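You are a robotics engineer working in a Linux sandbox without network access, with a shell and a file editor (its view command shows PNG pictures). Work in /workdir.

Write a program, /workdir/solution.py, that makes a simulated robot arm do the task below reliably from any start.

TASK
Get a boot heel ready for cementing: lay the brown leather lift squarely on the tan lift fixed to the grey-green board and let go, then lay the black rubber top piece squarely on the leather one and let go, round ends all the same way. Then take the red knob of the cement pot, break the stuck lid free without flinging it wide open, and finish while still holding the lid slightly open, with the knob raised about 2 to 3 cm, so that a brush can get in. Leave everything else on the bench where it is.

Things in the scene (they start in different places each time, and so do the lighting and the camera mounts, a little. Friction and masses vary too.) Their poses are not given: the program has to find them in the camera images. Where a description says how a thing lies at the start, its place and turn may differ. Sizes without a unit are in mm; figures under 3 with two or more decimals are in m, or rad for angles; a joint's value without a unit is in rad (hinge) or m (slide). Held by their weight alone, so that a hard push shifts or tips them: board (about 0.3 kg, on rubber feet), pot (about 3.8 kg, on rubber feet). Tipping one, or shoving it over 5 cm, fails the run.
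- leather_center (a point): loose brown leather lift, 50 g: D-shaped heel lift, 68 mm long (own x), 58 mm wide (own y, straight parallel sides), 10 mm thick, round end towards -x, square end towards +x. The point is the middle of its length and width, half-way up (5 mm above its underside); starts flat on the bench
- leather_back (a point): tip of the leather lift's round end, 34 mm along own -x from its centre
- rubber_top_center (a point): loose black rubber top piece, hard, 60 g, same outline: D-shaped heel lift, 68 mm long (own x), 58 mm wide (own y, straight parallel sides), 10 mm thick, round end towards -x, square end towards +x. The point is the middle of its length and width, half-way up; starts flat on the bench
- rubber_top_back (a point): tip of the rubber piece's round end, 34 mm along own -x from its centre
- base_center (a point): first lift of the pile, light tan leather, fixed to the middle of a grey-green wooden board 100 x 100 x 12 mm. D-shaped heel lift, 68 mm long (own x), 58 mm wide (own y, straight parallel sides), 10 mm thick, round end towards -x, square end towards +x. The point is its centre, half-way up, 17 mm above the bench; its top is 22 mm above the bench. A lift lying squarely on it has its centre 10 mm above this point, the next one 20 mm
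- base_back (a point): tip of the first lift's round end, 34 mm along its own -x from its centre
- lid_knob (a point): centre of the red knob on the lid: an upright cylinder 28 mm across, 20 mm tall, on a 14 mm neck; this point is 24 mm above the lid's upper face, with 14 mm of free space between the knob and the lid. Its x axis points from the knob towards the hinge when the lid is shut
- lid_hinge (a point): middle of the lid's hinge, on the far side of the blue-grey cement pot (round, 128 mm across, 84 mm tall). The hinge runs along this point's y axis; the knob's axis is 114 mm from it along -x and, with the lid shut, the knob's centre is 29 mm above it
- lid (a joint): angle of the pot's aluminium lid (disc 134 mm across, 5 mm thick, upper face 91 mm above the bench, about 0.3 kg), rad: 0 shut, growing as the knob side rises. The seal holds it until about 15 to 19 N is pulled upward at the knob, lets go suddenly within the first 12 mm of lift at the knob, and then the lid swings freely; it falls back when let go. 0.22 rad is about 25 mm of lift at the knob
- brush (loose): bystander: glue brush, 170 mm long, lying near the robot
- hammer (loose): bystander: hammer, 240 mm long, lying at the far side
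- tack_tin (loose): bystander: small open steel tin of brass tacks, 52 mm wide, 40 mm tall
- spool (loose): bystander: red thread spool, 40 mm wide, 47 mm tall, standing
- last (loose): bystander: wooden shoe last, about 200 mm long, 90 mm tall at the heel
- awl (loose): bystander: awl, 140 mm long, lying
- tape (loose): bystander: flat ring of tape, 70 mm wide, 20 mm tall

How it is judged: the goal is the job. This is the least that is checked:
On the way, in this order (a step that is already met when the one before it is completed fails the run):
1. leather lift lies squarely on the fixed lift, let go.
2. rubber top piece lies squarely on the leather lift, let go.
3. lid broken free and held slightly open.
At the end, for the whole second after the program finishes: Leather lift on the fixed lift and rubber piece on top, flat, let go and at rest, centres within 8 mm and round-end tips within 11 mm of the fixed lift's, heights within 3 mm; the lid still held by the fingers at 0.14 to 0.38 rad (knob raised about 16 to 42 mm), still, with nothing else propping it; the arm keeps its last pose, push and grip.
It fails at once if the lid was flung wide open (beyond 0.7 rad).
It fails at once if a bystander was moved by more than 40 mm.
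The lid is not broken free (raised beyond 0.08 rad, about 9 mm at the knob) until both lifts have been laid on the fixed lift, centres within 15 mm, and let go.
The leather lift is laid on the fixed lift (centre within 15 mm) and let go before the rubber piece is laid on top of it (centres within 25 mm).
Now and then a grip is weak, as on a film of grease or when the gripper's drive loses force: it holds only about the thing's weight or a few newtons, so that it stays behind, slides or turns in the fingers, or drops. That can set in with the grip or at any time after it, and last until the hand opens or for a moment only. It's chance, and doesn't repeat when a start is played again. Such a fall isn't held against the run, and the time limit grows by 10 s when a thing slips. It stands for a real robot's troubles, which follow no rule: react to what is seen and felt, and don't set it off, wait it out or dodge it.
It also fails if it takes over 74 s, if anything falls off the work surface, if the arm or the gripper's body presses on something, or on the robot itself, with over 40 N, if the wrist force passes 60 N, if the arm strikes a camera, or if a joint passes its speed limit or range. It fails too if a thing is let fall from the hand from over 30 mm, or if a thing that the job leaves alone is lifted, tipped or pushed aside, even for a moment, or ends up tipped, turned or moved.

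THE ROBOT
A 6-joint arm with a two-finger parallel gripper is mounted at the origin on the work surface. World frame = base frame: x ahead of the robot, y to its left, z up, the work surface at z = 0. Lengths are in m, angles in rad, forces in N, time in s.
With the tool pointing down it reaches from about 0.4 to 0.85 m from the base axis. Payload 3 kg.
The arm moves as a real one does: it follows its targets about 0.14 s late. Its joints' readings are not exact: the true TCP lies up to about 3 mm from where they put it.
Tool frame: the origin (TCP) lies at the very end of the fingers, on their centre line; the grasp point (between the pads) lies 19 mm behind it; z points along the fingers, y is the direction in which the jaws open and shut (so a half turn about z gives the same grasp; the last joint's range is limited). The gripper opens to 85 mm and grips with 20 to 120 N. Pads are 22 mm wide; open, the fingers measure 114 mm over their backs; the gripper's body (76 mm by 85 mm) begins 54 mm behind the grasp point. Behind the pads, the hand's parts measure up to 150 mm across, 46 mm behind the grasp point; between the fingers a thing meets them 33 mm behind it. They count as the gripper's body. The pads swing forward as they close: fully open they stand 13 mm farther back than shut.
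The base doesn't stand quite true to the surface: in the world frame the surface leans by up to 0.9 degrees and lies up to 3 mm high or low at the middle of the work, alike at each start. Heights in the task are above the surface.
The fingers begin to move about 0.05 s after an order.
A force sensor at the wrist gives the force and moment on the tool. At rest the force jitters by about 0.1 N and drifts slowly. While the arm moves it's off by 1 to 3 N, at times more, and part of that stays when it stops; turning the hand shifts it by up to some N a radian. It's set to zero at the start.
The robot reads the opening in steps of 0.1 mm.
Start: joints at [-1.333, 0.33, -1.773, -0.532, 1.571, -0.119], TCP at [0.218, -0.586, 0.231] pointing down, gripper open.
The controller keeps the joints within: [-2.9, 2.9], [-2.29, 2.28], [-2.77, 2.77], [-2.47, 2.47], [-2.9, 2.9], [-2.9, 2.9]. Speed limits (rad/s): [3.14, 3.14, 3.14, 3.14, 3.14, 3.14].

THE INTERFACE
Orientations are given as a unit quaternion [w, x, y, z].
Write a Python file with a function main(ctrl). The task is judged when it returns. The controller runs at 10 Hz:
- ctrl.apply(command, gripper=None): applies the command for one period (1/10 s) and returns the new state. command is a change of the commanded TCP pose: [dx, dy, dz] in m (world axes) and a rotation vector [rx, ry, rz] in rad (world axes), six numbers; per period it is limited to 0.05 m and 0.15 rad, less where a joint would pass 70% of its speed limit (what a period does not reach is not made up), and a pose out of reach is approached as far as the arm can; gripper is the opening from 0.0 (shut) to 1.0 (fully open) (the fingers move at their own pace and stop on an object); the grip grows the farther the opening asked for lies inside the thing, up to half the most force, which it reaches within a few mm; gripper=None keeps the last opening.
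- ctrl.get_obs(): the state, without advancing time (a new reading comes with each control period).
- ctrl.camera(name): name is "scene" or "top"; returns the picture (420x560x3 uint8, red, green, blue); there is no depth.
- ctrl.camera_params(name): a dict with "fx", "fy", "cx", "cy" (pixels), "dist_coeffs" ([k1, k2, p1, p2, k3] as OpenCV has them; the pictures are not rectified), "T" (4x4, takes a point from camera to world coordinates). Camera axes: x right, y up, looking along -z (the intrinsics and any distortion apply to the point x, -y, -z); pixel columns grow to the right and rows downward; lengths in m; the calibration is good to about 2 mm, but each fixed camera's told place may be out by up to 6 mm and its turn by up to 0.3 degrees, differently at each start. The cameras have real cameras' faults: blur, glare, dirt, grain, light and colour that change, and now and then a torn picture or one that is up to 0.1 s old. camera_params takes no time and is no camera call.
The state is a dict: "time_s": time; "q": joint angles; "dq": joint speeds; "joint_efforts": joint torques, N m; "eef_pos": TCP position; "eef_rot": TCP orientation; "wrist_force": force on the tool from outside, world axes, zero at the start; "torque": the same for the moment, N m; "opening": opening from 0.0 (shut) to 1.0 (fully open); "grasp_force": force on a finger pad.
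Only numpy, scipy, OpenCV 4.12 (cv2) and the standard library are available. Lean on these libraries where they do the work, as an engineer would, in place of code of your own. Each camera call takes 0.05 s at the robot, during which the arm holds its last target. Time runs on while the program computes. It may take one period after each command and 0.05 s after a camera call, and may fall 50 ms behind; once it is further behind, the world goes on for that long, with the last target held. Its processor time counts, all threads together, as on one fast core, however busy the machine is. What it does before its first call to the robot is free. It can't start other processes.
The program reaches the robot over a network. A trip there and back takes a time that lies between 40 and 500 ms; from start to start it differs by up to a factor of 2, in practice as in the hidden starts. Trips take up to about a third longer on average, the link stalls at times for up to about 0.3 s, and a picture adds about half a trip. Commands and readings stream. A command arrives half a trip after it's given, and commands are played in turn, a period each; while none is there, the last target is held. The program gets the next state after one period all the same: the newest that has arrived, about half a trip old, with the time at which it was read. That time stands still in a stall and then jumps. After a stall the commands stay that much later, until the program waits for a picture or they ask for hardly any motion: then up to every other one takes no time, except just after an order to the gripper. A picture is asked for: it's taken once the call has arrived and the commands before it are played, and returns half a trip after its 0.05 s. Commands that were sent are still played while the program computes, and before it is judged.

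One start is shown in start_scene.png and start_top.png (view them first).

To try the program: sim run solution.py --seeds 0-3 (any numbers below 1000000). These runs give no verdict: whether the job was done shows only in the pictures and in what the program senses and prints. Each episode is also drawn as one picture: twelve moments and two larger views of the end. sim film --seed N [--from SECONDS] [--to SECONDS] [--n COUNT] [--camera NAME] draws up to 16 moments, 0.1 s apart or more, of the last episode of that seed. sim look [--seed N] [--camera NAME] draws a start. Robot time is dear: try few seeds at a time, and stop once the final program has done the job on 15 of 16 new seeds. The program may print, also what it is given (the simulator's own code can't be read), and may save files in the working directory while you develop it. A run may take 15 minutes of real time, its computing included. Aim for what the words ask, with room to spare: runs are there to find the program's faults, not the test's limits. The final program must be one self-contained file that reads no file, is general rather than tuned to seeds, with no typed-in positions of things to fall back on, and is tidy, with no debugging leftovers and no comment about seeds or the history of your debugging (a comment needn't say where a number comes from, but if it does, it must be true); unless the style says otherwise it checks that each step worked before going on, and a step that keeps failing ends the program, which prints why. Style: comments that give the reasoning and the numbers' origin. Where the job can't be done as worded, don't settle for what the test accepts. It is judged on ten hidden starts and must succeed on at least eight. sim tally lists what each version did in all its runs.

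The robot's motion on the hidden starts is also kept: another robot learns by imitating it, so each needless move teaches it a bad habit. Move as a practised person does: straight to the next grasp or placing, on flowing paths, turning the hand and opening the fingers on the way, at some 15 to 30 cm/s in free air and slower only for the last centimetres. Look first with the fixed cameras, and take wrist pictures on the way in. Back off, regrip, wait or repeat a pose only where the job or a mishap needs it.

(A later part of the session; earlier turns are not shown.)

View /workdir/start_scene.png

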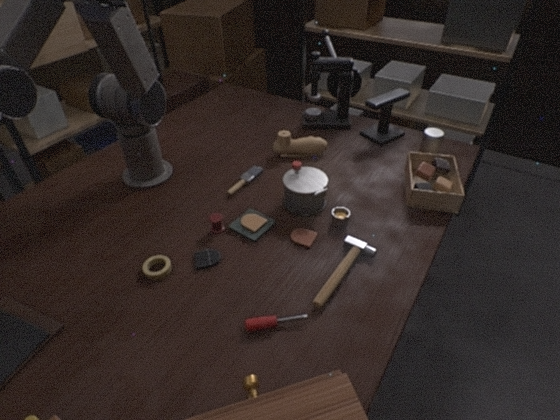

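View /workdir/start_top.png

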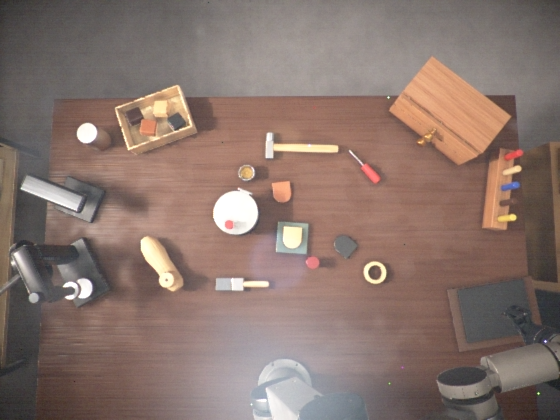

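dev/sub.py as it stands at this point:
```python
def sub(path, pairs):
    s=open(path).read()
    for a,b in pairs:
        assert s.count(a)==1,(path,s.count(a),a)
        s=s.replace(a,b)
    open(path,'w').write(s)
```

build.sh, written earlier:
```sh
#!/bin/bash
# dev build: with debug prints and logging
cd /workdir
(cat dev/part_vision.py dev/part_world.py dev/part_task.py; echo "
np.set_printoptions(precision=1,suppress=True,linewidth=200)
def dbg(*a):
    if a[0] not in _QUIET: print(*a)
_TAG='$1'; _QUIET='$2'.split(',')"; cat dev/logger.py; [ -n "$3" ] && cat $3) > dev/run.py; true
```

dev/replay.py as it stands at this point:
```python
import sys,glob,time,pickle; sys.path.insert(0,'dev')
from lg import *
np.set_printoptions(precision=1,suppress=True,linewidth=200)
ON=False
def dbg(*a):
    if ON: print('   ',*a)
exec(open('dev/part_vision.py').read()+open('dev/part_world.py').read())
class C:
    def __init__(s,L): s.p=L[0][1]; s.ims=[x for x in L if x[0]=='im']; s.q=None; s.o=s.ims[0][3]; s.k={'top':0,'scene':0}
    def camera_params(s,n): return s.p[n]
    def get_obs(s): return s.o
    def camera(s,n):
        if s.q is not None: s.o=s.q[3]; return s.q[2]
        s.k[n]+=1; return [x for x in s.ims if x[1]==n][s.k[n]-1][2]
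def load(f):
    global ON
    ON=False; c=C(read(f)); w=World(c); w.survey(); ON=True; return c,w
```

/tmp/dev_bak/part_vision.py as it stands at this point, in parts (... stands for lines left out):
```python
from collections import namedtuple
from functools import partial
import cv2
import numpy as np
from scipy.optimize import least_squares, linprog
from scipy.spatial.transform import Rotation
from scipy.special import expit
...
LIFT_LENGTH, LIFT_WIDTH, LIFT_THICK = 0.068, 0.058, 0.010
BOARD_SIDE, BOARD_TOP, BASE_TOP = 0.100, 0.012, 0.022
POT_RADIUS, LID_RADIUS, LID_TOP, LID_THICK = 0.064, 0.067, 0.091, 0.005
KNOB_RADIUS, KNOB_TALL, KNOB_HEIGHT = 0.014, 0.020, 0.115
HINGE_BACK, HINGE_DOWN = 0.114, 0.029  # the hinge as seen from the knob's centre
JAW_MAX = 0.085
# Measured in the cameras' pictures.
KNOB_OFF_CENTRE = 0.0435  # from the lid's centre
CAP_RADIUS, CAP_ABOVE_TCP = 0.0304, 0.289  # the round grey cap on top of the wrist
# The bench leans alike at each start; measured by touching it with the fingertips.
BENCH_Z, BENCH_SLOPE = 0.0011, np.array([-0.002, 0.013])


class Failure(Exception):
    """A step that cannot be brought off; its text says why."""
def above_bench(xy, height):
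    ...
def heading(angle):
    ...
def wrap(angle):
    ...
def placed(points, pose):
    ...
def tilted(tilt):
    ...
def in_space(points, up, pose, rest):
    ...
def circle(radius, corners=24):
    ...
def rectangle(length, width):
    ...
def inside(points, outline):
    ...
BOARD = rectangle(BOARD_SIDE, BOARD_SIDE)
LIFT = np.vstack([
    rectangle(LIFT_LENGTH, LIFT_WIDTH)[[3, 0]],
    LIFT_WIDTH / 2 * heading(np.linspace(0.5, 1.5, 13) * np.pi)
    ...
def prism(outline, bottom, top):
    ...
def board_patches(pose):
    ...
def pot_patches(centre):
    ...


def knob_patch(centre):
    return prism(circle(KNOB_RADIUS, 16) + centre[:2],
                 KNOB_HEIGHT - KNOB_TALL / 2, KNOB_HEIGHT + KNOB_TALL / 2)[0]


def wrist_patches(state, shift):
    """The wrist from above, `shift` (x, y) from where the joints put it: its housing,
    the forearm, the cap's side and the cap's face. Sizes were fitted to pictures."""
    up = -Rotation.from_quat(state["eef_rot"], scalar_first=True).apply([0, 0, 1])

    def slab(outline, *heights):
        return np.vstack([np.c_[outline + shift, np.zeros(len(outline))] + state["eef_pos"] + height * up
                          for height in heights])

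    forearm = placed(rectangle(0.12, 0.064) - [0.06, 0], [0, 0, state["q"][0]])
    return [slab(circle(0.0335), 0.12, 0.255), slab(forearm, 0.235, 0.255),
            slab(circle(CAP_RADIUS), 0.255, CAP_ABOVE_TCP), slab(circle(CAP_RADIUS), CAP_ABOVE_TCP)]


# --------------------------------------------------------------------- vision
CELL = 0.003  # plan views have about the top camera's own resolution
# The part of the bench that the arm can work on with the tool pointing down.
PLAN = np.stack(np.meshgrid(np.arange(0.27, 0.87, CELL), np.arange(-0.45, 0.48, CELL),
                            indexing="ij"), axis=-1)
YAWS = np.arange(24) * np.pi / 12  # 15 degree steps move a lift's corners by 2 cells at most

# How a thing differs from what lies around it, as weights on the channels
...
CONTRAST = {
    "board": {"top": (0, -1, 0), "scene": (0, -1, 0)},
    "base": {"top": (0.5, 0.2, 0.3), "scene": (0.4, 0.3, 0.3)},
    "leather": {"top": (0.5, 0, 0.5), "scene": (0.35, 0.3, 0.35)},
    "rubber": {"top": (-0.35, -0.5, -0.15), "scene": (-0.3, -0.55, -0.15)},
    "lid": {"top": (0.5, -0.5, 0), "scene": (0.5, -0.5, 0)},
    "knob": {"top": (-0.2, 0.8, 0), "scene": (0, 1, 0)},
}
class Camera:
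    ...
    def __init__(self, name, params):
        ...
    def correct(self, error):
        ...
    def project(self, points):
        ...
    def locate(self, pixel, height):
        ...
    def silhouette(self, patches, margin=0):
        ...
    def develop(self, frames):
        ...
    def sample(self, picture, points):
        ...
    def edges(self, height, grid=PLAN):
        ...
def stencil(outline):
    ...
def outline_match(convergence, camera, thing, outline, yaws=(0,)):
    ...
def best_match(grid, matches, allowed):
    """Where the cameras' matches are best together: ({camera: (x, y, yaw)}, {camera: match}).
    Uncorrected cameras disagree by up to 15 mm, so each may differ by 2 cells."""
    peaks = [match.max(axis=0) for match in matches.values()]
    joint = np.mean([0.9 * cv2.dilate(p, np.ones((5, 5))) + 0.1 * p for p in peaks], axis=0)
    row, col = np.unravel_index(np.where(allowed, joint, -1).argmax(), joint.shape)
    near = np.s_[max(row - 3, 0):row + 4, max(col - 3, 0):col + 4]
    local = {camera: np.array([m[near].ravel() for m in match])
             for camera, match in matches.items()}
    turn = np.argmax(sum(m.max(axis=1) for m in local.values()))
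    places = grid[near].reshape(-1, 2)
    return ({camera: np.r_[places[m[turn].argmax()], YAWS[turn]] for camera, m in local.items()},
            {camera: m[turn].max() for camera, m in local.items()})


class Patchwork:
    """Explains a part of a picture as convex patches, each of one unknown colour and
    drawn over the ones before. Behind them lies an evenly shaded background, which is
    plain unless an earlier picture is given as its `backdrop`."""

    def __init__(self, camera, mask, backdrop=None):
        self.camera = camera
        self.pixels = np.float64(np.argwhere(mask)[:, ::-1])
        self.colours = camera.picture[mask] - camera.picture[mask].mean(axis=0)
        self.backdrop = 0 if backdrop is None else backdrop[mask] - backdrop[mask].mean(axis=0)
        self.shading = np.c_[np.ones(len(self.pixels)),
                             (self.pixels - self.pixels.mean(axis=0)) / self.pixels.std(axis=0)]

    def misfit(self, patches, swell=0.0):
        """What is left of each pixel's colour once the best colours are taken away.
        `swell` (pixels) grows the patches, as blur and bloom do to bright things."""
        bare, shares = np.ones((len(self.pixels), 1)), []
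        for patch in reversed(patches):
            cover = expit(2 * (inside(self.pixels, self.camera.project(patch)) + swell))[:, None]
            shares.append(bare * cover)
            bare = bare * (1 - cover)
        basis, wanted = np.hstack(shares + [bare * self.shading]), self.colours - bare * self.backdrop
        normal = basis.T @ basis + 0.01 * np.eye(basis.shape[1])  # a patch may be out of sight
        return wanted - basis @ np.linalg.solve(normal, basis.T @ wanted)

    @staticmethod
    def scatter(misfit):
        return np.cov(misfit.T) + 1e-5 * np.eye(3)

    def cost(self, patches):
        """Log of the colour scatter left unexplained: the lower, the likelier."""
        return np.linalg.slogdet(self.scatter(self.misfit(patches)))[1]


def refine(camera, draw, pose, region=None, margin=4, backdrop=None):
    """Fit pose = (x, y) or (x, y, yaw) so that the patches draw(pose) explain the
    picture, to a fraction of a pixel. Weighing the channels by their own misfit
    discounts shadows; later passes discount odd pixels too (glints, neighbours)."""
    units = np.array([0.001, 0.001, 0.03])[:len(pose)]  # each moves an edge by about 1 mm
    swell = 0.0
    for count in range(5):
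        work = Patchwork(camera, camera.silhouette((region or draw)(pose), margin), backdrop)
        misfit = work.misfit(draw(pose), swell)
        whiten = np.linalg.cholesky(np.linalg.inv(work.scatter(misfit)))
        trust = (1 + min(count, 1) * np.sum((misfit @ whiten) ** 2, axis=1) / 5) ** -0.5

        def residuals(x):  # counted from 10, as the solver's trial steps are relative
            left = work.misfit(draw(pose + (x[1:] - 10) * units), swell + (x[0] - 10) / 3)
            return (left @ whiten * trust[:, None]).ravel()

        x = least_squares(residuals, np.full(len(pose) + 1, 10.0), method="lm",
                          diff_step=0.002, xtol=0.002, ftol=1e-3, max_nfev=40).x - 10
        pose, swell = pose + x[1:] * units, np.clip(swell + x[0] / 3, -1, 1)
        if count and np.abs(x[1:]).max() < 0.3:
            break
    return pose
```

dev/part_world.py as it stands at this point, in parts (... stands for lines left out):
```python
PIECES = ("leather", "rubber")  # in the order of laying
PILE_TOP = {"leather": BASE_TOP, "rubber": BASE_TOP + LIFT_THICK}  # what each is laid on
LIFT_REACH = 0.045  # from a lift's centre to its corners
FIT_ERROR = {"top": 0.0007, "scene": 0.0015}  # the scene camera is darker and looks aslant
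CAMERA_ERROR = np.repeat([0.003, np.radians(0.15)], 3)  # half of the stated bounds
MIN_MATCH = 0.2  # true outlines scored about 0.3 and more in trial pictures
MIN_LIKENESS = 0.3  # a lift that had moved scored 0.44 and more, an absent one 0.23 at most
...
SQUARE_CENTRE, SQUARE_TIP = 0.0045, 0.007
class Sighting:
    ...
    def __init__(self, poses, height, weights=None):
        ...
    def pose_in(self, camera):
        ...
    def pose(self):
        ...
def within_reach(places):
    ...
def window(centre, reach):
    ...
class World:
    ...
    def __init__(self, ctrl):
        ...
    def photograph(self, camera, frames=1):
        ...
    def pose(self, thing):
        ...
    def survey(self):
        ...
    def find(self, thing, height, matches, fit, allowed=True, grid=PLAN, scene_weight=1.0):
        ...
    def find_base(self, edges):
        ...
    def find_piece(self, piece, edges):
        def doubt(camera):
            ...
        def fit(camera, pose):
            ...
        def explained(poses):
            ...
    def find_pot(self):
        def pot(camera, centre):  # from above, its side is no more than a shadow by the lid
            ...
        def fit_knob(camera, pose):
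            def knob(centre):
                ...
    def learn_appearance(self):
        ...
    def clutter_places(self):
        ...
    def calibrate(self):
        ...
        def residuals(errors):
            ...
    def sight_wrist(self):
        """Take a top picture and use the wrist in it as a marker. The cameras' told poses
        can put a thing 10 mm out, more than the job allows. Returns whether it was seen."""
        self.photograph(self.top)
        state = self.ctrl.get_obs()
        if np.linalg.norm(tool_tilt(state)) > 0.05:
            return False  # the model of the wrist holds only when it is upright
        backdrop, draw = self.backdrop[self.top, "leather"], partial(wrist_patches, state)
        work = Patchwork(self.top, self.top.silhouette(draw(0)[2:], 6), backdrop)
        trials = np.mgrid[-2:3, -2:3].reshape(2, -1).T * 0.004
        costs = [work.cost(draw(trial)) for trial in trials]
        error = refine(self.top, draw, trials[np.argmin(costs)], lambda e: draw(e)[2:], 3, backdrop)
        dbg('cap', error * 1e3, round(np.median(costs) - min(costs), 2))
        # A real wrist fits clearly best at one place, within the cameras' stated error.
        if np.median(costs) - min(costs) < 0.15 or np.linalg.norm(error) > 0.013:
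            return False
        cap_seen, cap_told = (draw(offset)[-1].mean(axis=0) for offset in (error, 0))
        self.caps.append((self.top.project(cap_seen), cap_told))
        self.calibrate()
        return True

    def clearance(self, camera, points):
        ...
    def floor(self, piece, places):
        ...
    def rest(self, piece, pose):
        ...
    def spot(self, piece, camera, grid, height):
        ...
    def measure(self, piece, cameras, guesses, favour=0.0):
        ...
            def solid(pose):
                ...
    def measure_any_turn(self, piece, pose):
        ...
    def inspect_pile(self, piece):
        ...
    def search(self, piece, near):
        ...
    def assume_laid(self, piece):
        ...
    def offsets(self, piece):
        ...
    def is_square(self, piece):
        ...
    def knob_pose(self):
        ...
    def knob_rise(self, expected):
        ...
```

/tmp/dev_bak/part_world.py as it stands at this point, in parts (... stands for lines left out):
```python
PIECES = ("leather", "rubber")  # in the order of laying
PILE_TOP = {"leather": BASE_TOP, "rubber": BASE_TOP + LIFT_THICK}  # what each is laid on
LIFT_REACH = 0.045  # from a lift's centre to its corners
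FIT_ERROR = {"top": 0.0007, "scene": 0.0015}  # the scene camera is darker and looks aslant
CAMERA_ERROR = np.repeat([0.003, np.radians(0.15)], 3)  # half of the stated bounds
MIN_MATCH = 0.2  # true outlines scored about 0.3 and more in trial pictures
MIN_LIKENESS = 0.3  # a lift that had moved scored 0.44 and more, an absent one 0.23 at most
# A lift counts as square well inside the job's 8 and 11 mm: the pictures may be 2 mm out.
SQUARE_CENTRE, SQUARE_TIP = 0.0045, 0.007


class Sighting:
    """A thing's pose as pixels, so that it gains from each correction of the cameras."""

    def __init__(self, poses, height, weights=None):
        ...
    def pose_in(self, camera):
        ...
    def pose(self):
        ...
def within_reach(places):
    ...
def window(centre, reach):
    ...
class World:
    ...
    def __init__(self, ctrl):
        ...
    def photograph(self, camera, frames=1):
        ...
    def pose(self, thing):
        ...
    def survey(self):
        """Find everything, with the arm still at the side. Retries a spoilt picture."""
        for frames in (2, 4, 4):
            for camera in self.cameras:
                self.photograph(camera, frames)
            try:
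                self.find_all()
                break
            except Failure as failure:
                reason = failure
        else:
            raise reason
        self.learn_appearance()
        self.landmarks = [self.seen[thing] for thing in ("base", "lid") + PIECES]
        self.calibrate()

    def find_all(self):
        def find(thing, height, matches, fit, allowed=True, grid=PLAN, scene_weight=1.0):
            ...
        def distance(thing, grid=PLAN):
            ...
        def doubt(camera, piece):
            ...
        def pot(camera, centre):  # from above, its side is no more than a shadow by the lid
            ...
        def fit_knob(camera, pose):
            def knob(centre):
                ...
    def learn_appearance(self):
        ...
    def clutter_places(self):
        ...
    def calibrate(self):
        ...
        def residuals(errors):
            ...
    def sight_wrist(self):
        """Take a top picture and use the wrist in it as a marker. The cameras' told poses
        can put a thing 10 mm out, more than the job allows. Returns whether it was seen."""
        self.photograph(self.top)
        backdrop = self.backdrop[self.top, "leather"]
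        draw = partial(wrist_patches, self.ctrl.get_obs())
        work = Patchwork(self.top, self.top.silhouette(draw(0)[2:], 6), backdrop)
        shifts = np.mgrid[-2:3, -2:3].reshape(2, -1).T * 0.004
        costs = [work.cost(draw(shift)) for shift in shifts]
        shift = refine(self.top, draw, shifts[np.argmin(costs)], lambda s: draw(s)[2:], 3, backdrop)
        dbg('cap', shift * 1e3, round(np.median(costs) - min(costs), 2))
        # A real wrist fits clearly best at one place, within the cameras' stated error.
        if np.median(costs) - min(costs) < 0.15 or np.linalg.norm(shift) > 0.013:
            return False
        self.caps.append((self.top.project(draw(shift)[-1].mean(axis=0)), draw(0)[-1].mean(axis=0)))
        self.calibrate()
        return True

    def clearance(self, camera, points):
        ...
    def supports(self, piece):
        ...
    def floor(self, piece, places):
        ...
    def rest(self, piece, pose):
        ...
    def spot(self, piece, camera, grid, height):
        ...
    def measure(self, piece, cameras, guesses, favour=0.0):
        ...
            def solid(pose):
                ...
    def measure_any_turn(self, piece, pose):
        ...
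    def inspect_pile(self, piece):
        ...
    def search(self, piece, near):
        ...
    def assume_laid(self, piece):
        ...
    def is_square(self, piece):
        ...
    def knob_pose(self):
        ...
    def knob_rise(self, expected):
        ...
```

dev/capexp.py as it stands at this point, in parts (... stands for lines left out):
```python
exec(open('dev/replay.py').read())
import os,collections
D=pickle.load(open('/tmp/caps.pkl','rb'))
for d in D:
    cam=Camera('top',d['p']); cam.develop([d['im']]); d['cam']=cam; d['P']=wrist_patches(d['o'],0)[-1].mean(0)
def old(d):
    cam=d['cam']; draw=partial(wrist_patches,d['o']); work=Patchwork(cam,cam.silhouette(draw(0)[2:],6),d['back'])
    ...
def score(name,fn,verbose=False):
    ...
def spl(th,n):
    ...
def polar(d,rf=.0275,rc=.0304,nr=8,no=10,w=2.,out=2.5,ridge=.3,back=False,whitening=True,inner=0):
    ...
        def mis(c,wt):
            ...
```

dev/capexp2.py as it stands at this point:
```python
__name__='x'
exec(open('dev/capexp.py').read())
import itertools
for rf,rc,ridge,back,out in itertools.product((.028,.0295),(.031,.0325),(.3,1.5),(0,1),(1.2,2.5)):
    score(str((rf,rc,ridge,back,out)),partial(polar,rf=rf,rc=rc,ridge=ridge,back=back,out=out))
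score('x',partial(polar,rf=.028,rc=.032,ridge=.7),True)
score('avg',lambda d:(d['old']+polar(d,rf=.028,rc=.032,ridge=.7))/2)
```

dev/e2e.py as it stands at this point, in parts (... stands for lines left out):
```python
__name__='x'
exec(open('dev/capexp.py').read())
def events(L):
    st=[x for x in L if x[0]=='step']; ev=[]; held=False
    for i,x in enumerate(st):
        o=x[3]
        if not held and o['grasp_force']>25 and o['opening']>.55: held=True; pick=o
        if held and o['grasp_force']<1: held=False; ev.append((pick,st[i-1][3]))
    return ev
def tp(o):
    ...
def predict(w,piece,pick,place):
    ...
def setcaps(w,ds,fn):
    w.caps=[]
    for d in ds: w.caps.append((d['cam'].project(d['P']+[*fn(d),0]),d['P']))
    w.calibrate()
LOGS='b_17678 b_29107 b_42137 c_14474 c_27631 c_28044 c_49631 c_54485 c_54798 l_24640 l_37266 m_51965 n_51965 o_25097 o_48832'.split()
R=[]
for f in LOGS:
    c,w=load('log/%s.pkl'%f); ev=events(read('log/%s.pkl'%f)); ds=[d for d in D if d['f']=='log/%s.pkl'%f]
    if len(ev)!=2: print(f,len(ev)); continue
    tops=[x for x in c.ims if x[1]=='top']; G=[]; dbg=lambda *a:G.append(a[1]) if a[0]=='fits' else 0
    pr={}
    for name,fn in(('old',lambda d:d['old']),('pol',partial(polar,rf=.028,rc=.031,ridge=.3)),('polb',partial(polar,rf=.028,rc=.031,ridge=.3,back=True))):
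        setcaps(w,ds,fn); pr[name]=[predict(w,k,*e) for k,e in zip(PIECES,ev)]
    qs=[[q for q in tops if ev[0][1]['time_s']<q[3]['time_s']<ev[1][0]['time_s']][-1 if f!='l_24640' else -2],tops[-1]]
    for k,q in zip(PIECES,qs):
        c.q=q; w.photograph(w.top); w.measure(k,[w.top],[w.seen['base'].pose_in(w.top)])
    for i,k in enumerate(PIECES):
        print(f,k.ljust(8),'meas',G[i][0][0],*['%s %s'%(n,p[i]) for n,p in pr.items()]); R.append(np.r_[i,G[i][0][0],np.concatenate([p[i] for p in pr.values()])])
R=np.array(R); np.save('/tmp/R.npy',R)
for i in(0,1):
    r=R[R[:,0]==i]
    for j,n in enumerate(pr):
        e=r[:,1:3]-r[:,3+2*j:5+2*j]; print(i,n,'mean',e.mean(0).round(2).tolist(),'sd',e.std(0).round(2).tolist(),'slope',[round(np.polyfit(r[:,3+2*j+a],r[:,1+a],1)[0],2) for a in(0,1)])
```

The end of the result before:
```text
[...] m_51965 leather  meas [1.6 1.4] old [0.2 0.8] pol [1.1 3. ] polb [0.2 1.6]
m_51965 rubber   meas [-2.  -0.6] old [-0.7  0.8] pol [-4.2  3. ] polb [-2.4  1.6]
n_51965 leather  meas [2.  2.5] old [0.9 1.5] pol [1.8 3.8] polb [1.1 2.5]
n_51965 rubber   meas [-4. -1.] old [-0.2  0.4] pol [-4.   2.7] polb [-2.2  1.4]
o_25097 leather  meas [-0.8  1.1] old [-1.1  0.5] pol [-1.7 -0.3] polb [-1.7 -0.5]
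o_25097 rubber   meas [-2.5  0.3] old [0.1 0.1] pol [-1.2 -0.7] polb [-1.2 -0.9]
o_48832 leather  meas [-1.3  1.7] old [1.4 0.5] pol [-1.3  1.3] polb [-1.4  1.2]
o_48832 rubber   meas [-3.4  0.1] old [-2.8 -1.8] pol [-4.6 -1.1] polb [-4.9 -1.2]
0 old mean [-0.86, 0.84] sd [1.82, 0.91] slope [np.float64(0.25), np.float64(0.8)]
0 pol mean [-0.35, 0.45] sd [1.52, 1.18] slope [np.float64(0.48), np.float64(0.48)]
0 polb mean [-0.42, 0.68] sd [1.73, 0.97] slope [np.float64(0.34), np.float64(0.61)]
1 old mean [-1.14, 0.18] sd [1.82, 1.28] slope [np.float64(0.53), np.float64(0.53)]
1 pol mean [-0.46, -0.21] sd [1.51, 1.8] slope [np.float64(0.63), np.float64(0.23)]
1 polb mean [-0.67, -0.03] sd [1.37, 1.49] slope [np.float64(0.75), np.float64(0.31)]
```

```bash
cd /workdir && cp dev/part_vision.py /tmp/old_vision.py && python3 - <<'EOF'
import sys; sys.path.insert(0,'dev')
from sub import sub
s=open('dev/part_vision.py').read()
a=s.index('def wrist_patches'); b=s.index('# --------------------------------------------------------------------- vision')
s=s[:a]+s[b:]
s=s.rstrip('\n')+'''


def find_cap(camera, backdrop, point):
    """The pixel at the middle of the wrist's cap, expected at a world point, or None.
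    The cap is a plain face in a rounded rim that catches the light on one side, which
    pulls a one-colour fit up to 4 mm aside. So the colours of the rim, and of the arm and
    its shadow round it, are left free to change with the bearing from the middle."""
    expected = camera.project(point)
    scale = np.linalg.norm(camera.project(point + [0.001, 0, 0]) - expected) / 0.001
    damping = np.sqrt(np.r_[0.01, 1, 1, [0.3] * 8, [0.01] * 10])  # the rim is much like the face

    def model(middle, margin):
        """misfit(centre, trust) for the pixels within `margin` of a cap at `middle`."""
        mask = cv2.circle(np.zeros(backdrop.shape[:2], np.uint8), np.int32(middle + 0.5),
                          round(CAP_RADIUS * scale + margin), 1, -1) > 0
        pixels = np.argwhere(mask)[:, ::-1]
        colours, behind = (p[mask] - p[mask].mean(axis=0) for p in (camera.picture, backdrop))
        spokes = (pixels - middle) / (CAP_RADIUS * scale)
        bearings = np.arctan2(spokes[:, 1:], spokes[:, :1])
        on_rim, around = (np.maximum(1 - abs(wrap(bearings - np.arange(0, 2 * np.pi, step))) / step, 0)
                          for step in (2 * np.pi / 8, 2 * np.pi / 10))

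        def misfit(centre, trust=1.0):
            radii = np.linalg.norm(pixels - centre, axis=1, keepdims=True)
            face, cap = (expit(2 * (r * scale - radii)) for r in (CAP_FACE, CAP_RADIUS))
            basis = np.hstack([cap, cap * spokes, (cap - face) * on_rim, (1 - cap) * around])
            basis = np.vstack([trust * basis, np.diag(damping)])
            wanted = np.vstack([trust * (colours - (1 - cap) * behind), np.zeros((len(damping), 3))])
            return wanted - basis @ np.linalg.solve(basis.T @ basis, basis.T @ wanted)

        return misfit

    # Try places all over the cameras' stated error; a real cap fits clearly best at one.
    trials = expected + np.mgrid[-4:5, -4:5].reshape(2, -1).T * 0.003 * scale
    misfit = model(expected, 7)
    costs = [np.linalg.slogdet(Patchwork.scatter(misfit(trial)))[1] for trial in trials]
    centre = trials[np.argmin(costs)]
    for count in range(3):  # weighed as in `refine`
        misfit = model(centre, 2.5)
        left = misfit(centre)[:-len(damping)]
        whiten, trust = weigh(left, robust=count > 0)
        centre = least_squares(lambda c: (misfit(c, trust) @ whiten).ravel(), centre,
                               method="lm", xtol=1e-4, max_nfev=40).x
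    dbg('cap', (centre - expected) / scale * 1e3, round(np.median(costs) - min(costs), 2))
    clear = np.median(costs) - min(costs) > 0.15
    return centre if clear and np.linalg.norm(centre - expected) < 0.015 * scale else None
'''
s=s.replace('Patchwork.scatter(','scatter(')
open('dev/part_vision.py','w').write(s)
sub('dev/part_vision.py',[
('CAP_RADIUS, CAP_ABOVE_TCP = 0.0304, 0.289  # the round grey cap on top of the wrist','''CAP_RADIUS, CAP_FACE = 0.031, 0.028  # the round grey cap on top of the wrist; its flat part
CAP_ABOVE_TCP = 0.289'''),
('''class Patchwork:
''','''def scatter(misfit):
    return np.cov(misfit.T) + 1e-5 * np.eye(3)


def weigh(misfit, robust):
    """Weights for a fit: (for the channels, for the pixels). Weighing the channels by their
    own misfit discounts shadows; a robust fit discounts odd pixels too (glints, neighbours)."""
    whiten = np.linalg.cholesky(np.linalg.inv(scatter(misfit)))
    return whiten, (1 + robust * np.sum((misfit @ whiten) ** 2, axis=1, keepdims=True) / 5) ** -0.5


class Patchwork:
'''),
('''    @staticmethod
    def scatter(misfit):
        return np.cov(misfit.T) + 1e-5 * np.eye(3)

''',''),
('self.scatter(self.misfit','scatter(self.misfit'),
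('''    picture, to a fraction of a pixel. Weighing the channels by their own misfit
    discounts shadows; later passes discount odd pixels too (glints, neighbours)."""''','''    picture, to a fraction of a pixel."""'''),
('''        misfit = work.misfit(draw(pose), swell)
        whiten = np.linalg.cholesky(np.linalg.inv(work.scatter(misfit)))
        trust = (1 + min(count, 1) * np.sum((misfit @ whiten) ** 2, axis=1) / 5) ** -0.5
''','''        whiten, trust = weigh(work.misfit(draw(pose), swell), robust=count > 0)
'''),
('trust[:, None]','trust'),
('''    for count in range(3):  # weighed as in `refine`
        misfit = model(centre, 2.5)
        left = misfit(centre)[:-len(damping)]
        whiten, trust = weigh(left, robust=count > 0)
''','''    for count in range(3):
        misfit = model(centre, 2.5)
        whiten, trust = weigh(misfit(centre)[:-len(damping)], robust=count > 0)
'''),
])
s=open('dev/part_world.py').read()
a=s.index("        if np.linalg.norm(tool_tilt(state)) > 0.05:"); b=s.index("        self.calibrate()\n        return True")
s=s[:a]+'''        if np.linalg.norm(tool_tilt(state)) > 0.05:
            return False  # the cap is round only when the tool is upright
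        point = state["eef_pos"] + tool_turn(state).apply([0, 0, -CAP_ABOVE_TCP])
        pixel = find_cap(self.top, self.backdrop[self.top, "leather"], point)
        if pixel is None:
            return False
        self.caps.append((pixel, point))
'''+s[b:]
open('dev/part_world.py','w').write(s)
sub('dev/part_world.py',[('''# A lift counts as square well inside the job's 8 and 11 mm: the pictures may be 2 mm out.
SQUARE_CENTRE, SQUARE_TIP = 0.0045, 0.007''','''# A lift counts as square well inside the job's 8 and 11 mm, as an offset can read 40% short.
SQUARE_CENTRE, SQUARE_TIP = 0.004, 0.006''')])
EOF
cat > dev/capexp3.py <<'EOF'
__name__='x'
src=open('/tmp/old_vision.py').read()
exec(open('dev/replay.py').read()); exec(src[src.index('def wrist_patches'):src.index('# ---------------------------------------------------------------------')+0] if 0 else src[src.index('def wrist_patches'):src.index('CELL = 0.003')])
exec(open('dev/capexp.py').read().split('\n',1)[1])
C_=[]
def new(d,off=0):
    global dbg
    dbg=lambda *a:C_.append(a[2]) if a[0]=='cap' else 0
    cam=d['cam']; P=d['P']; c=find_cap(cam,d['back'],P+off)
    if c is None:
        if not np.any(off): print('none',d['f'],C_[-1])
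        return d['old'] if not np.any(off) else None
    r=np.linalg.solve(cam.projection,[*c,1]); return (cam.position+r*(P[2]-cam.position[2])/r[2]-P)[:2]
EOF
cat > dev/t22.py <<'EOF'
exec(open('dev/capexp3.py').read())
E=score('new',new,True); print(np.sort(C_)[:10].tolist(),np.median(C_)); F=score('polb',partial(polar,rf=.028,rc=.031,ridge=.3,back=True)); print(np.sort(np.linalg.norm(E-F,axis=1))[-8:])
print('false accepts off the cap:',[sum(new(d,np.array(o)) is not None for d in D) for o in([.15,0,0],[.04,0,0],[0,.03,0])])
EOF
OMP_NUM_THREADS=1 python3 dev/t22.py; awk 'length>100 && !/^ *dbg\(/{print FILENAME":"FNR": "length}' dev/part_*.py
```

```text
17678 [-3.3  7.4 -4.8 -4.4] 0.68 56 [[-4.3, 6.6], [-3.2, 5.8], [-0.3, 3.4], [-6.6, 6.6], [-2.1, 5.2], [-3.9, 5.8], [-2.2, 5.5], [-5.0, 5.4]]
35183 [ 5.  -0.3 -0.6 -5.5] 1.09 39 [[3.9, -2.0], [7.0, -0.4], [5.4, 0.2], [4.5, -1.5], [3.5, -0.9], [3.6, -1.0], [2.6, -1.0], [7.2, 0.5]]
18734 [-3.7 -0.5 -6.2 -5.9] 1.09 5 [[-5.4, -1.5], [-4.6, 3.2], [-6.1, -2.4], [-4.6, 1.6], [-1.3, -3.8]]
29107 [ 5.8  0.5 -2.   0.3] 1.91 3 [[5.0, -1.2], [7.3, 2.6], [4.8, 0.4]]
42137 [ 0.8 -3.5  0.2 -3.2] 0.61 3 [[-0.7, -4.1], [1.6, -3.1], [2.4, -3.7]]
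14474 [-2.1 -2.4 -2.3  1.5] 0.71 3 [[-2.0, -2.1], [-1.8, -1.6], [-3.5, -3.4]]
27631 [-1.1 -1.3 -2.7 -3.4] 1.1 3 [[-2.0, -0.3], [-2.3, -2.1], [0.4, -3.2]]
28044 [ 6.7  1.6  0.7 -5.5] 1.62 3 [[3.9, 0.7], [8.5, 1.1], [9.1, 1.6]]
49631 [ 1.  -4.3  0.1 -4. ] 0.8 3 [[-0.9, -4.3], [0.4, -4.7], [3.0, -4.2]]
54485 [ 1.  -4.5  0.3  1.1] 1.69 3 [[0.7, -2.8], [0.5, -6.7], [1.5, -3.6]]
54798 [-1.6 -4.7 -0.6  2. ] 1.93 3 [[-0.3, -6.8], [-3.3, -3.0], [-2.1, -4.1]]
24640 [-5.8 -2.5 -1.  -1.1] 0.76 8 [[-7.3, -3.9], [-6.4, -1.5], [-5.0, -1.7], [-5.8, -1.8], [-6.1, -2.0], [-6.0, -2.0], [-6.4, -2.6], [-5.2, -3.0]]
37266 [ 1.1  1.5 -5.7 -1. ] 0.94 6 [[-0.6, 1.0], [0.9, 2.2], [0.7, -1.8], [-0.4, 0.9], [0.6, 2.0], [0.5, -1.9]]
51965 [ 2.7  0.9  5.  -1.6] 0.7 6 [[2.5, -1.1], [3.6, 2.5], [3.5, 2.9], [3.2, -1.2], [4.2, 1.9], [3.3, 3.0]]
48832 [-2.5  3.1  0.2  0.9] 0.89 6 [[-2.4, 2.5], [-2.5, 4.6], [-2.7, 2.8], [-2.4, 2.5], [-2.5, 4.7], [-2.6, 1.9]]
25097 [ 0.4  0.3 -2.1  2.8] 0.86 3 [[0.1, 0.6], [1.0, 2.0], [-0.9, -0.8]]
new                          big [0.68, 1.09] small rms 1.20 max 1.93  dh -1.3  vs old [-0.5  0.2]  32 ms
[0.51, 0.63, 0.74, 0.75, 0.75, 0.77, 0.79, 0.88, 0.89, 0.9] 1.47
polb                         big [0.68, 1.06] small rms 0.94 max 1.61  dh -0.4  vs old [-0.4  0.3]  7 ms
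[1.2 1.2 1.3 1.5 1.7 2.4 2.5 3.3]
false accepts off the cap: [47, 13, 19]
dev/part_vision.py:332: 103
dev/part_vision.py:340: 101
```

```bash
cd /workdir && cat > dev/t23.py <<'EOF'
exec(open('dev/capexp3.py').read())
P0=Patchwork
class PW(P0):
    orders=(1,1,1,1,1); lam=.3
    def misfit(self,patches,swell=0.0):
        bare=np.ones((len(self.pixels),1)); cols=[]; lam=[]; v=self.shading[:,1:]; th=np.arctan2(v[:,1:],v[:,:1])
        for patch,o in zip(patches[::-1],self.orders[::-1]):
            cover=expit(2*(inside(self.pixels,self.camera.project(patch))+swell*self.sw))[:,None]; sh=bare*cover; cols.append(sh); lam.append(.01)
            if o==1: cols.append(sh*v); lam+=[self.lam]*2
            if o>1: cols.append(sh*spl(th[:,0],o)); lam+=[self.lam]*o
            bare=bare*(1-cover)
        cols.append(bare*self.shading); lam+=[.01]*3
        if self.bg: cols.append(bare*spl(th[:,0],self.bg)); lam+=[self.lam]*self.bg
        B=np.hstack(cols); Z=self.colours-bare*self.backdrop
        return Z-B@np.linalg.solve(B.T@B+np.diag(lam),B.T@Z)
def hyb(d,orders=(1,1,1,1,1),lam=.3,rc=.031,rf=.028,sw=1,bg=0,margin=3):
    global Patchwork,CAP_RADIUS
    Patchwork=PW; PW.orders=orders; PW.lam=lam; PW.sw=sw; PW.bg=bg
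    def draw(e):
        global CAP_RADIUS
        CAP_RADIUS=rc; p=wrist_patches(d['o'],e); c=p[-1].mean(0); return p+[c+(p[-1]-c)*rf/rc]
    return refine(d['cam'],draw,d['coarse'],lambda e:draw(e)[2:],margin,d['back'])
def e2e(E):
    r=[]
    for w,ev,I,meas in CASES:
        w.caps=[(D[i]['cam'].project(D[i]['P']+[*E[i]/1e3,0]),D[i]['P']) for i in I]; w.calibrate()
        r+=[m-predict(w,k,*e) for k,e,m in zip(PIECES,ev,meas)]
    r=np.array(r); print('      e2e mean',r.mean(0).round(2).tolist(),'rms',np.sqrt((r**2).mean(0)).round(2).tolist())
src=open('dev/e2e.py').read(); exec(src[src.index('def events'):src.index('R=[]')]); R=np.load('/tmp/R.npy'); CASES=[]
for j,f in enumerate(LOGS):
    c,w=load('log/%s.pkl'%f); CASES.append((w,events(read('log/%s.pkl'%f)),[i for i,d in enumerate(D) if d['f']=='log/%s.pkl'%f],R[2*j:2*j+2,1:3]))
ON=False
if len(sys.argv)<2:
  A=score('old',lambda d:d['old']); e2e(A); B=score('new',new); e2e(B); it=iter((A+B)/2e3); e2e(score('avg',lambda d:next(it)))
  for kw in [{},dict(sw=0),dict(orders=(1,1,1,8,1)),dict(orders=(1,1,1,8,1),sw=0),dict(orders=(6,1,1,8,1),sw=0),dict(orders=(6,1,1,8,0),sw=0),dict(orders=(6,1,1,8,1),sw=0,bg=8),dict(orders=(6,1,1,8,1),sw=0,lam=1.5),dict(orders=(6,1,1,8,1),sw=0,margin=5),dict(orders=(0,0,0,8,0),sw=0)]:
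    e2e(score(str(kw),partial(hyb,**kw)))
EOF
OMP_NUM_THREADS=1 python3 dev/t23.py
```

```text
old                          big [0.92, 1.05] small rms 1.06 max 1.85  dh -0.1  vs old [0. 0.]  0 ms
      e2e mean [-1.0, 0.51] rms [2.08, 1.26]
new                          big [0.68, 1.09] small rms 1.20 max 1.93  dh -1.3  vs old [-0.5  0.2]  33 ms
      e2e mean [-0.54, 0.29] rms [1.62, 1.44]
avg                          big [0.71, 0.99] small rms 0.97 max 1.57  dh -0.7  vs old [-0.3  0.1]  0 ms
      e2e mean [-0.78, 0.41] rms [1.74, 1.29]
{}                           big [0.98, 1.14] small rms 1.02 max 1.84  dh 1.0  vs old [0. 0.]  48 ms
      e2e mean [-1.19, 0.47] rms [2.03, 1.52]
{'sw': 0}                    big [0.88, 1.03] small rms 0.87 max 1.46  dh 1.3  vs old [0.  0.1]  42 ms
      e2e mean [-1.22, 0.38] rms [2.12, 1.54]
{'orders': (1, 1, 1, 8, 1)}  big [1.11, 1.44] small rms 1.07 max 1.54  dh -0.9  vs old [-0.6  0.3]  60 ms
      e2e mean [-0.46, 0.44] rms [2.02, 1.6]
{'orders': (1, 1, 1, 8, 1), 'sw': 0} big [0.94, 1.14] small rms 1.31 max 3.16  dh 0.6  vs old [-0.   0.1]  57 ms
      e2e mean [-1.0, 0.54] rms [2.25, 1.51]
{'orders': (6, 1, 1, 8, 1), 'sw': 0} big [0.93, 1.14] small rms 1.26 max 3.18  dh 0.4  vs old [0.  0.1]  66 ms
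      e2e mean [-1.01, 0.45] rms [2.26, 1.41]
{'orders': (6, 1, 1, 8, 0), 'sw': 0} big [0.97, 1.24] small rms 1.28 max 3.21  dh 0.2  vs old [0.  0.1]  64 ms
      e2e mean [-1.06, 0.47] rms [2.37, 1.44]
{'orders': (6, 1, 1, 8, 1), 'sw': 0, 'bg': 8} big [0.95, 0.99] small rms 0.95 max 1.64  dh -0.4  vs old [-0.4  0.3]  69 ms
      e2e mean [-0.38, 0.19] rms [2.29, 1.34]
{'orders': (6, 1, 1, 8, 1), 'sw': 0, 'lam': 1.5} big [0.9, 1.06] small rms 1.26 max 3.45  dh 0.4  vs old [-0.   0.2]  60 ms
      e2e mean [-0.91, 0.24] rms [2.08, 1.4]
{'orders': (6, 1, 1, 8, 1), 'sw': 0, 'margin': 5} big [0.9, 1.25] small rms 1.32 max 3.13  dh -0.2  vs old [0.2 0.1]  71 ms
      e2e mean [-1.14, 0.56] rms [2.31, 1.39]
{'orders': (0, 0, 0, 8, 0), 'sw': 0} big [1.2, 1.42] small rms 1.11 max 2.05  dh -1.0  vs old [-0.7  0.3]  63 ms
      e2e mean [-0.25, 0.4] rms [2.83, 1.35]
```

```bash
cd /workdir && cat > dev/t24.py <<'EOF'
exec(open('dev/t23.py').read())
for name,E in(('old',score('old',lambda d:d['old'])),('new',score('new',new))):
  for use in((1,2),(2,3),(3,3)):
    r=[]
    for w,ev,I,meas in CASES:
        if len(I)>3: I=[I[0],I[-2],I[-1]]
        for k,e,m,n in zip(PIECES,ev,meas,use):
            w.caps=[(D[i]['cam'].project(D[i]['P']+[*E[i]/1e3,0]),D[i]['P']) for i in I[:n]]; w.calibrate(); r.append(m-predict(w,k,*e))
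    r=np.array(r); print(use,r.mean(0).round(2).tolist(),'rms',np.sqrt((r**2).mean(0)).round(2).tolist(),np.sort(np.linalg.norm(r,axis=1))[-5:])
EOF
OMP_NUM_THREADS=1 python3 dev/t24.py x
```

```text
old                          big [0.92, 1.05] small rms 1.06 max 1.85  dh -0.1  vs old [0. 0.]  0 ms
new                          big [0.68, 1.09] small rms 1.20 max 1.93  dh -1.3  vs old [-0.5  0.2]  29 ms
(1, 2) [-0.76, 0.68] rms [2.11, 1.35] [3.5 3.8 4.  4.2 4.3]
(2, 3) [-0.95, 0.54] rms [2.04, 1.34] [3.3 4.  4.2 4.2 5.4]
(3, 3) [-1.01, 0.56] rms [2.07, 1.26] [4.  4.2 4.2 4.4 5.2]
(1, 2) [-0.38, 0.38] rms [1.81, 1.34] [2.9 3.3 3.4 3.5 6.5]
(2, 3) [-0.49, 0.27] rms [1.58, 1.41] [2.8 2.9 3.1 3.6 6.1]
(3, 3) [-0.55, 0.33] rms [1.6, 1.42] [2.8 2.9 3.6 4.1 5.3]
```

```bash
cd /workdir && python3 - <<'EOF'
import sys; sys.path.insert(0,'dev')
from sub import sub
sub('dev/part_vision.py',[
('''        on_rim, around = (np.maximum(1 - abs(wrap(bearings - np.arange(0, 2 * np.pi, step))) / step, 0)
                          for step in (2 * np.pi / 8, 2 * np.pi / 10))
''','''        on_rim, around = sectors(bearings, 8), sectors(bearings, 10)
'''),
('''            wanted = np.vstack([trust * (colours - (1 - cap) * behind), np.zeros((len(damping), 3))])
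''','''            wanted = np.pad(trust * (colours - (1 - cap) * behind), ((0, len(damping)), (0, 0)))
'''),
('''def find_cap(''','''def sectors(bearings, count):
    """Each bearing's shares in so many overlapping sectors of the circle."""
    width = 2 * np.pi / count
    return np.maximum(1 - abs(wrap(bearings - width * np.arange(count))) / width, 0)


def find_cap('''),
('''    clear = np.median(costs) - min(costs) > 0.15
''','''    clear = np.median(costs) - min(costs) > 0.35  # in trial pictures it led by 0.5 and more
'''),
('''    damping = np.sqrt(np.r_[0.01, 1, 1, [0.3] * 8, [0.01] * 10])  # the rim is much like the face
''','''    # The face's shading, and the rim's difference from it, are held small; the rest is free.
    damping = np.sqrt(np.r_[0.01, 1, 1, [0.3] * 8, [0.01] * 10])
'''),
])
EOF
cat > dev/inject2.py <<'EOF'

# ---- dev-only fault injection: the knob grip is loosened during the pull (first: before the seal lets go; second: with the lid up)
_st=Arm.step; _k={'n':0,'try':0,'on':False}; _sw=Job.swing_lid; _lay=Job.lay
def sw(s,shut,goal,u):
    if goal>shut: _k.update(n=0,on=True); _k['try']+=1
    try: return _sw(s,shut,goal,u)
    finally: _k['on']=False
def st(s,ch,opening=None):
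    if _k['on']:
        _k['n']+=1
        if (_k['try']==1 and 2<_k['n']<22) or (_k['try']==2 and 19<_k['n']<22):
            print('INJECT loose',_k['try']); a=s.asked; _st(s,ch,.030); s.asked=a-1e-6; return
    return _st(s,ch,opening)
Job.swing_lid=sw; Arm.step=st
EOF
dev/build.sh p "base,leather,rubber,lid,knob,hover,options,spot,close" dev/inject2.py; sim run dev/run.py --seeds 14 | uniq
```

```text
seed 14: ran (38.97 s, 1.27 s of it while the program computed)
  peaks (forces smoothed over 0.04 s; joint_speed as a share of its limit): {'wrist_N': 30.55, 'joint_speed': 0.49}
  printed:
    log /workdir/log/p_48832
    cap [-2.   2.7] 1.23
    grip leather 55.7 34.2 [-1.   0.4  4.5] [ 0.5 -0.5  1.1] 5.5333
    set down 1.0 [-1.1 -0.7 -0.9 -0.8 -0.6 -0.5 -0.5 -0.6  1.6] [-6.9  1.9  9. ] [ 0.2 -0.3  2.2] 9.625
    cap [-2.4 -0. ] 1.51
    fits [(array([0.6, 0.9]), -1.4, 32, -21.06), (array([0.8, 1.1]), -1.3, 32, -21.06)]
    grip rubber 56.0 45.8 [-14.    2.5  19.7] [0.  1.1 0.9] 13.125
    set down 1.0 [-0.9 -0.9 -0.6 -0.9 -0.9 -0.7 -0.8 -0.7 -0.5] [-1.6  0.6  2.6] [ 0.1 -0.3  1.7] 16.9333
    cap [1.5 0.3] 1.12
    fits [(array([-1.5,  0.1]), 0.1, 42, -19.88), (array([-1.5,  0.4]), 0.2, 42, -19.85)]
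    swing 25.0 28.0 2.1 [-0.4  5.6  2.6] [ 0. -0.] [0. 0.] [-0.3 -0.2 -0.8]
    swing 25.0 28.0 2.1 [0.4 4.4 2.1] [ 0. -0.] [0. 0.] [-0.5 -0.4 -2.3]
    INJECT loose 1
    swing 25.0 28.0 2.1 [0.3 4.4 2.2] [ 0. -0.] [0. 0.] [-0.7 -0.6 -3.8]
    INJECT loose 1
    swing 25.0 27.6 5.8 [0.5 4.4 2.1] [ 0. -0.] [-0.  0.] [-0.9 -0.8 -5.3]
    INJECT loose 1
    swing 25.0 27.2 14.1 [-0.6  6.8  3.8] [ 0. -0.] [-0.  0.] [-1.1 -1.2 -6.8]
    INJECT loose 1
    swing 25.0 30.0 0.0 [-1.4  7.1  5.9] [-0.1  0.2] [-0.  0.] [-1.7 -1.9 -8.9]
    INJECT loose 1
    swing 25.5 30.0 0.0 [-0.2  0.   0.3] [-0.2  0.7] [0. 0.] [ -3.2  -2.3 -10.1]
    INJECT loose 1
    swing 25.3 30.0 0.0 [ 0.2 -0.1 -0.3] [-0.2  0.7] [0. 0.] [-3.3 -2.3 -9.6]
    INJECT loose 1
    swing 23.3 30.0 0.0 [ 0.2 -0.4  0. ] [-0.1  0.4] [-0.7  3. ] [-2.3 -1.3 -7.7]
    INJECT loose 1
    swing 19.8 30.0 0.0 [ 0.3  0.  -0.1] [-0.1  0.2] [-2.  7.] [-1.9 -0.8 -6.7]
    INJECT loose 1
    swing 17.4 30.0 0.0 [-0.2  0.2 -0.3] [-0.   0.1] [-2.5 10.5] [-1.7 -0.6 -6.3]
    INJECT loose 1
    swing 15.4 30.0 0.0 [ 0.   0.2 -0.3] [-0.3  0.9] [-2.9 12.1] [-1.6 -0.5 -5.9]
    INJECT loose 1
    swing 13.6 30.0 0.0 [-0.4  0.4 -0.1] [-1.1  3.2] [-3.2 13.8] [-1.8 -0.5 -6.1]
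    INJECT loose 1
    swing 12.3 30.0 1.0 [-0.5  0.2 -0.3] [-2.3  6.8] [-3.5 14.9] [-2.  -0.3 -6.1]
    INJECT loose 1
    swing 10.8 30.0 2.3 [ 0.  -2.1 -2.2] [-3.   9.5] [-3.8 16.2] [-2.5 -0.2 -6.5]
    INJECT loose 1
    swing 9.6 30.0 3.7 [ 2.9 -5.1 -4.4] [-3.8 11.9] [-4.1 17.3] [-3.3  0.  -6.8]
    INJECT loose 1
    swing 8.4 30.0 3.9 [ 2.8 -6.8 -8.1] [-4.2 13.6] [-4.3 18.3] [-3.9  0.5 -6.8]
    INJECT loose 1
    swing 7.3 30.0 3.9 [ 1.8 -8.1 -9.6] [-4.6 15. ] [-4.5 19.1] [-4.3  1.2 -6.5]
    INJECT loose 1
    swing 6.1 30.0 3.9 [ 0.3 -8.1 -9.1] [-4.9 16.2] [-4.6 19.7] [-4.3  1.9 -5.8]
    INJECT loose 1
    swing 4.6 30.0 3.9 [-0.7 -8.2 -8.6] [-5.1 17.3] [-4.8 20.3] [-4.2  2.5 -5. ]
    INJECT loose 1
    swing 3.3 30.0 3.3 [-0.3 -8.2 -8.3] [-5.4 18.3] [-4.9 20.9] [-3.9  3.1 -3.8]
    swing 1.8 30.0 0.0 [-0.6 -7.4 -7.8] [-5.1 19. ] [-5.1 21.7] [-3.1  4.4 -2. ]
    lidfit 1.1385310121782923 1.92 0.0
    raised 1.1385310121782923 25.7227417869787 26.440573770491806 [-0.1  0.1 -0.1] 25.1
    The knob slipped or is held weakly; taking it again.
    swing 25.0 28.2 6.4 [-5.8 12.7  4.3] [ 0.1 -0.1] [0. 0.] [-0.1 -0.1 -0.5]
    swing 25.0 27.7 6.8 [-5.1 12.1  3.7] [ 0.1 -0.1] [0. 0.] [-0.2 -0.6 -2. ]
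    swing 25.0 27.2 14.1 [-3.8 12.4  4.1] [ 0.1 -0.1] [-0.  0.] [-0.3 -1.1 -3.5]
    swing 25.0 27.0 23.4 [-0.7  8.7  4.9] [ 0.1 -0.1] [-0.  0.] [-0.6 -1.4 -5. ]
    swing 25.0 26.7 32.9 [3.6 4.7 8.3] [-0.   0.2] [-0.  0.] [-1.6 -1.8 -6.4]
    swing 24.9 26.3 42.6 [15.4  6.3  2.1] [-0.1  0.4] [-0.   0.1] [-3.1 -2.3 -7.7]
    swing 24.7 26.1 52.7 [16.4  5.8 -5.9] [-0.2  0.6] [-0.1  0.5] [-3.8 -2.6 -8.2]
    swing 23.7 25.9 59.5 [16.1  5.4 -7.9] [-0.3  0.9] [-0.5  2.2] [-4.5 -2.8 -9. ]
    swing 23.0 25.9 59.6 [ 14.3   5.2 -10.5] [-0.6  1.8] [-0.8  3.4] [ -5.4  -3.1 -10. ]
    swing 22.4 25.9 59.7 [  7.9   2.2 -12.6] [-1.1  3.3] [-1.   4.4] [ -5.9  -3.1 -10.8]
    swing 21.8 25.9 59.8 [  1.3  -0.3 -13.6] [-1.6  4.5] [-1.3  5.5] [ -5.9  -3.1 -11.4]
    swing 20.9 25.9 60.6 [ -1.7  -0.7 -16.1] [-1.9  5.3] [-1.7  7.1] [-4.7 -2.6 -9.8]
    swing 17.8 25.9 61.7 [ -7.1  -2.8 -11.6] [-2.1  6. ] [-2.4 10.1] [-2.9 -1.9 -7.2]
    swing 13.6 25.9 61.7 [-13.7  -7.1  -0.4] [-2.6  7.9] [-3.2 13.7] [-2.4 -1.3 -6.8]
    swing 11.8 25.9 61.8 [-12.3  -8.7  -0.6] [-3.3 10.4] [-3.6 15.3] [-2.  -0.5 -6.8]
    swing 10.3 25.9 61.8 [-11.3  -9.4  -0.1] [-4.  13.1] [-3.9 16.7] [-2.   0.2 -6.5]
    swing 8.5 25.9 61.7 [ -7.4 -10.3   0.2] [-4.7 15. ] [-4.3 18.3] [-2.   0.7 -5.6]
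    swing 6.4 25.9 61.6 [ -1.4 -10.3  -1.8] [-5.1 16.6] [-4.7 19.9] [-2.3  1.5 -4.6]
    swing 4.8 25.9 61.6 [  1.4 -10.1  -2.4] [-5.4 18.1] [-4.8 20.6] [-2.2  1.7 -3.5]
    INJECT loose 2
    swing 3.2 25.9 61.6 [ 2.8 -8.6 -3.3] [-5.5 19.3] [-4.9 21. ] [-2.   1.9 -2.2]
    INJECT loose 2
    swing 1.6 30.0 3.6 [ 3.9 -7.  -3.9] [-5.7 20. ] [-5.1 21.6] [-1.7  1.8 -1.1]
    lidfit 25.225763138167352 0.0 2.71
    raised 25.838233993415283 25.677866174773996 29.988875878220146 [-3.8 -5.7  0.1] 29.8333
    The knob slipped or is held weakly; taking it again.
    swing -25.8 30.0 2.4 [-3.8 -5.7  0.1] [-5.7 20.1] [-5.3 22.6] [1.7 0.4 2.7]
    swing -25.8 26.0 59.0 [-3.8 -5.8  0. ] [-5.9 20.3] [-5.  21.3] [1.8 0.3 3.7]
    swing -25.4 26.0 59.1 [ 1.5 -8.3 -3. ] [-6.1 20.8] [-4.6 19.5] [1.6 0.5 5. ]
    swing -25.1 26.0 59.3 [ 9.5 -4.9 -5.8] [-5.9 20.1] [-4.2 17.9] [2. 1. 6.]
    swing -24.7 26.0 59.4 [ 2.  -8.8 -2. ] [-5.5 19. ] [-4.1 17.5] [1.6 1.3 5.1]
    swing -22.2 26.0 59.4 [-3.3 -9.4  1.1] [-5.1 18. ] [-3.6 15.4] [1.6 1.6 4.8]
    swing -20.5 26.0 59.4 [-5.9 -8.9  3. ] [-4.7 16.9] [-3.3 13.8] [1.7 2.  4.6]
    swing -18.8 26.0 59.3 [-7.2 -7.1  3.8] [-4.2 15.3] [-2.9 12.3] [1.7 2.3 4. ]
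    swing -16.7 26.0 59.1 [-5.6 -4.   2.9] [-3.7 13.8] [-2.5 10.5] [1.9 2.4 4.2]
    swing -15.4 26.0 58.9 [-1.9 -0.6  0.5] [-3.1 12.1] [-2.2  9.4] [2.  2.4 4.8]
    swing -14.4 26.0 59.1 [ 2.3  2.6 -1.7] [-2.5 10.4] [-2.   8.5] [2.2 2.4 5.8]
    swing -14.0 26.0 59.1 [ 6.7  4.4 -4.1] [-2.  9.] [-1.9  8.1] [2.2 2.2 7.2]
    swing -13.9 25.9 59.3 [ 8.   3.6 -5.7] [-1.7  8. ] [-1.9  8.1] [2.2 2.2 8.3]
    swing -13.5 25.9 59.5 [ 5.4  3.2 -4.7] [-1.5  7.7] [-1.8  7.7] [1.9 2.2 8.3]
    swing -12.0 26.0 60.6 [-0.2  1.4 -1.7] [-1.5  7.6] [-1.5  6.4] [1.5 2.1 7.2]
    swing -9.4 26.0 61.7 [-9.5  3.   9.5] [-1.3  6.9] [-1.   4.2] [2.1 2.  7.1]
    swing 25.0 28.0 0.5 [-0.3  1.3 -1.7] [-0.  0.] [0. 0.] [-0.8 -0.5 -1.1]
    swing 25.0 27.6 5.5 [-0.1  0.8 -0.4] [-0.  0.] [-0.  0.] [-1.  -0.5 -2.6]
    swing 25.0 27.2 14.1 [-0.9  1.5  0.7] [-0.  0.] [-0.   0.1] [-1.2 -0.6 -4.1]
    swing 25.0 27.0 23.6 [-1.6  1.4  2.7] [-0.1  0.2] [-0.   0.1] [-1.5 -0.7 -5.7]
    swing 25.1 26.7 32.9 [ 2.2  2.8 10.3] [-0.2  0.5] [0. 0.] [-2.1 -1.  -6.9]
    swing 24.8 26.3 42.9 [13.6  6.4 -5.9] [-0.2  0.6] [-0.1  0.4] [-3.1 -1.3 -7.5]
    swing 23.8 26.1 53.0 [14.   5.8 -7.9] [-0.3  0.9] [-0.5  2. ] [-4.  -1.6 -8. ]
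    swing 22.9 25.9 59.8 [ 14.    4.8 -12.5] [-0.6  1.7] [-0.8  3.6] [-4.9 -1.9 -8.9]
    swing 22.3 25.9 59.8 [ 10.3   2.7 -14.4] [-1.1  3. ] [-1.1  4.6] [-5.6 -2.  -9.9]
    swing 21.7 25.9 59.8 [  4.1   0.3 -15. ] [-1.6  4.5] [-1.3  5.6] [ -5.8  -2.  -10.6]
    swing 20.9 25.9 59.9 [ -0.3  -0.2 -16.1] [-1.9  5.6] [-1.6  7. ] [ -5.6  -1.8 -10.8]
    swing 19.6 25.9 61.6 [ -1.2   0.  -17.5] [-2.2  6.4] [-2.   8.5] [-3.9 -1.1 -7.6]
    swing 15.0 25.9 61.5 [-12.5  -7.3   1.1] [-2.4  7.2] [-2.9 12.5] [-3.1 -0.6 -7.4]
    swing 13.2 25.9 61.4 [-12.6  -8.4  -0.3] [-2.7  8.2] [-3.3 14.1] [-2.7 -0.  -7.8]
    swing 12.1 25.9 61.6 [-11.9  -8.6  -0.2] [-3.3 10.4] [-3.5 15. ] [-2.4  0.6 -8. ]
    swing 10.9 25.9 61.5 [-9.9 -9.2  0.6] [-4.  12.9] [-3.8 16.1] [-2.4  1.1 -7.5]
    swing 8.9 25.9 61.4 [-5.5 -9.9 -0.8] [-4.5 14.3] [-4.2 17.9] [-2.5  1.6 -7. ]
    swing 7.0 25.9 61.4 [ 0.1 -9.3 -3.1] [-4.6 15.4] [-4.6 19.4] [-2.7  1.9 -6.2]
    swing 5.5 25.9 61.3 [ 1.8 -7.1 -4.2] [-4.9 16.9] [-4.7 20.2] [-2.7  2.  -5.1]
    swing 3.8 25.9 61.3 [ 4.7 -5.7 -5.5] [-5.2 18.3] [-4.9 20.8] [-2.6  2.1 -3.8]
    swing 2.1 25.9 61.2 [ 7.2 -3.3 -6.9] [-5.3 19.4] [-5.1 21.5] [-2.6  2.2 -2.4]
    lidfit 26.266900683402202 0.01 2.36
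    raised 26.643950531887118 25.74674398043736 25.86826697892272 [ 3.8 -3.6 -6.8] 36.1917
    The leather piece was seen off by 1.1 mm (centre), 1.8 mm (tip).
    The rubber piece was seen off by 1.6 mm (centre), 1.5 mm (tip).
    Done at 36.2 s, holding the knob 27 mm up.
    after end: drift [0. 0. 0. 0. 0.] grip [25.9 61.2] [ 4.  -3.4 -7. ]
seed 14 drawn, picture: /workdir/pics/film_94_14.png
1 run
```

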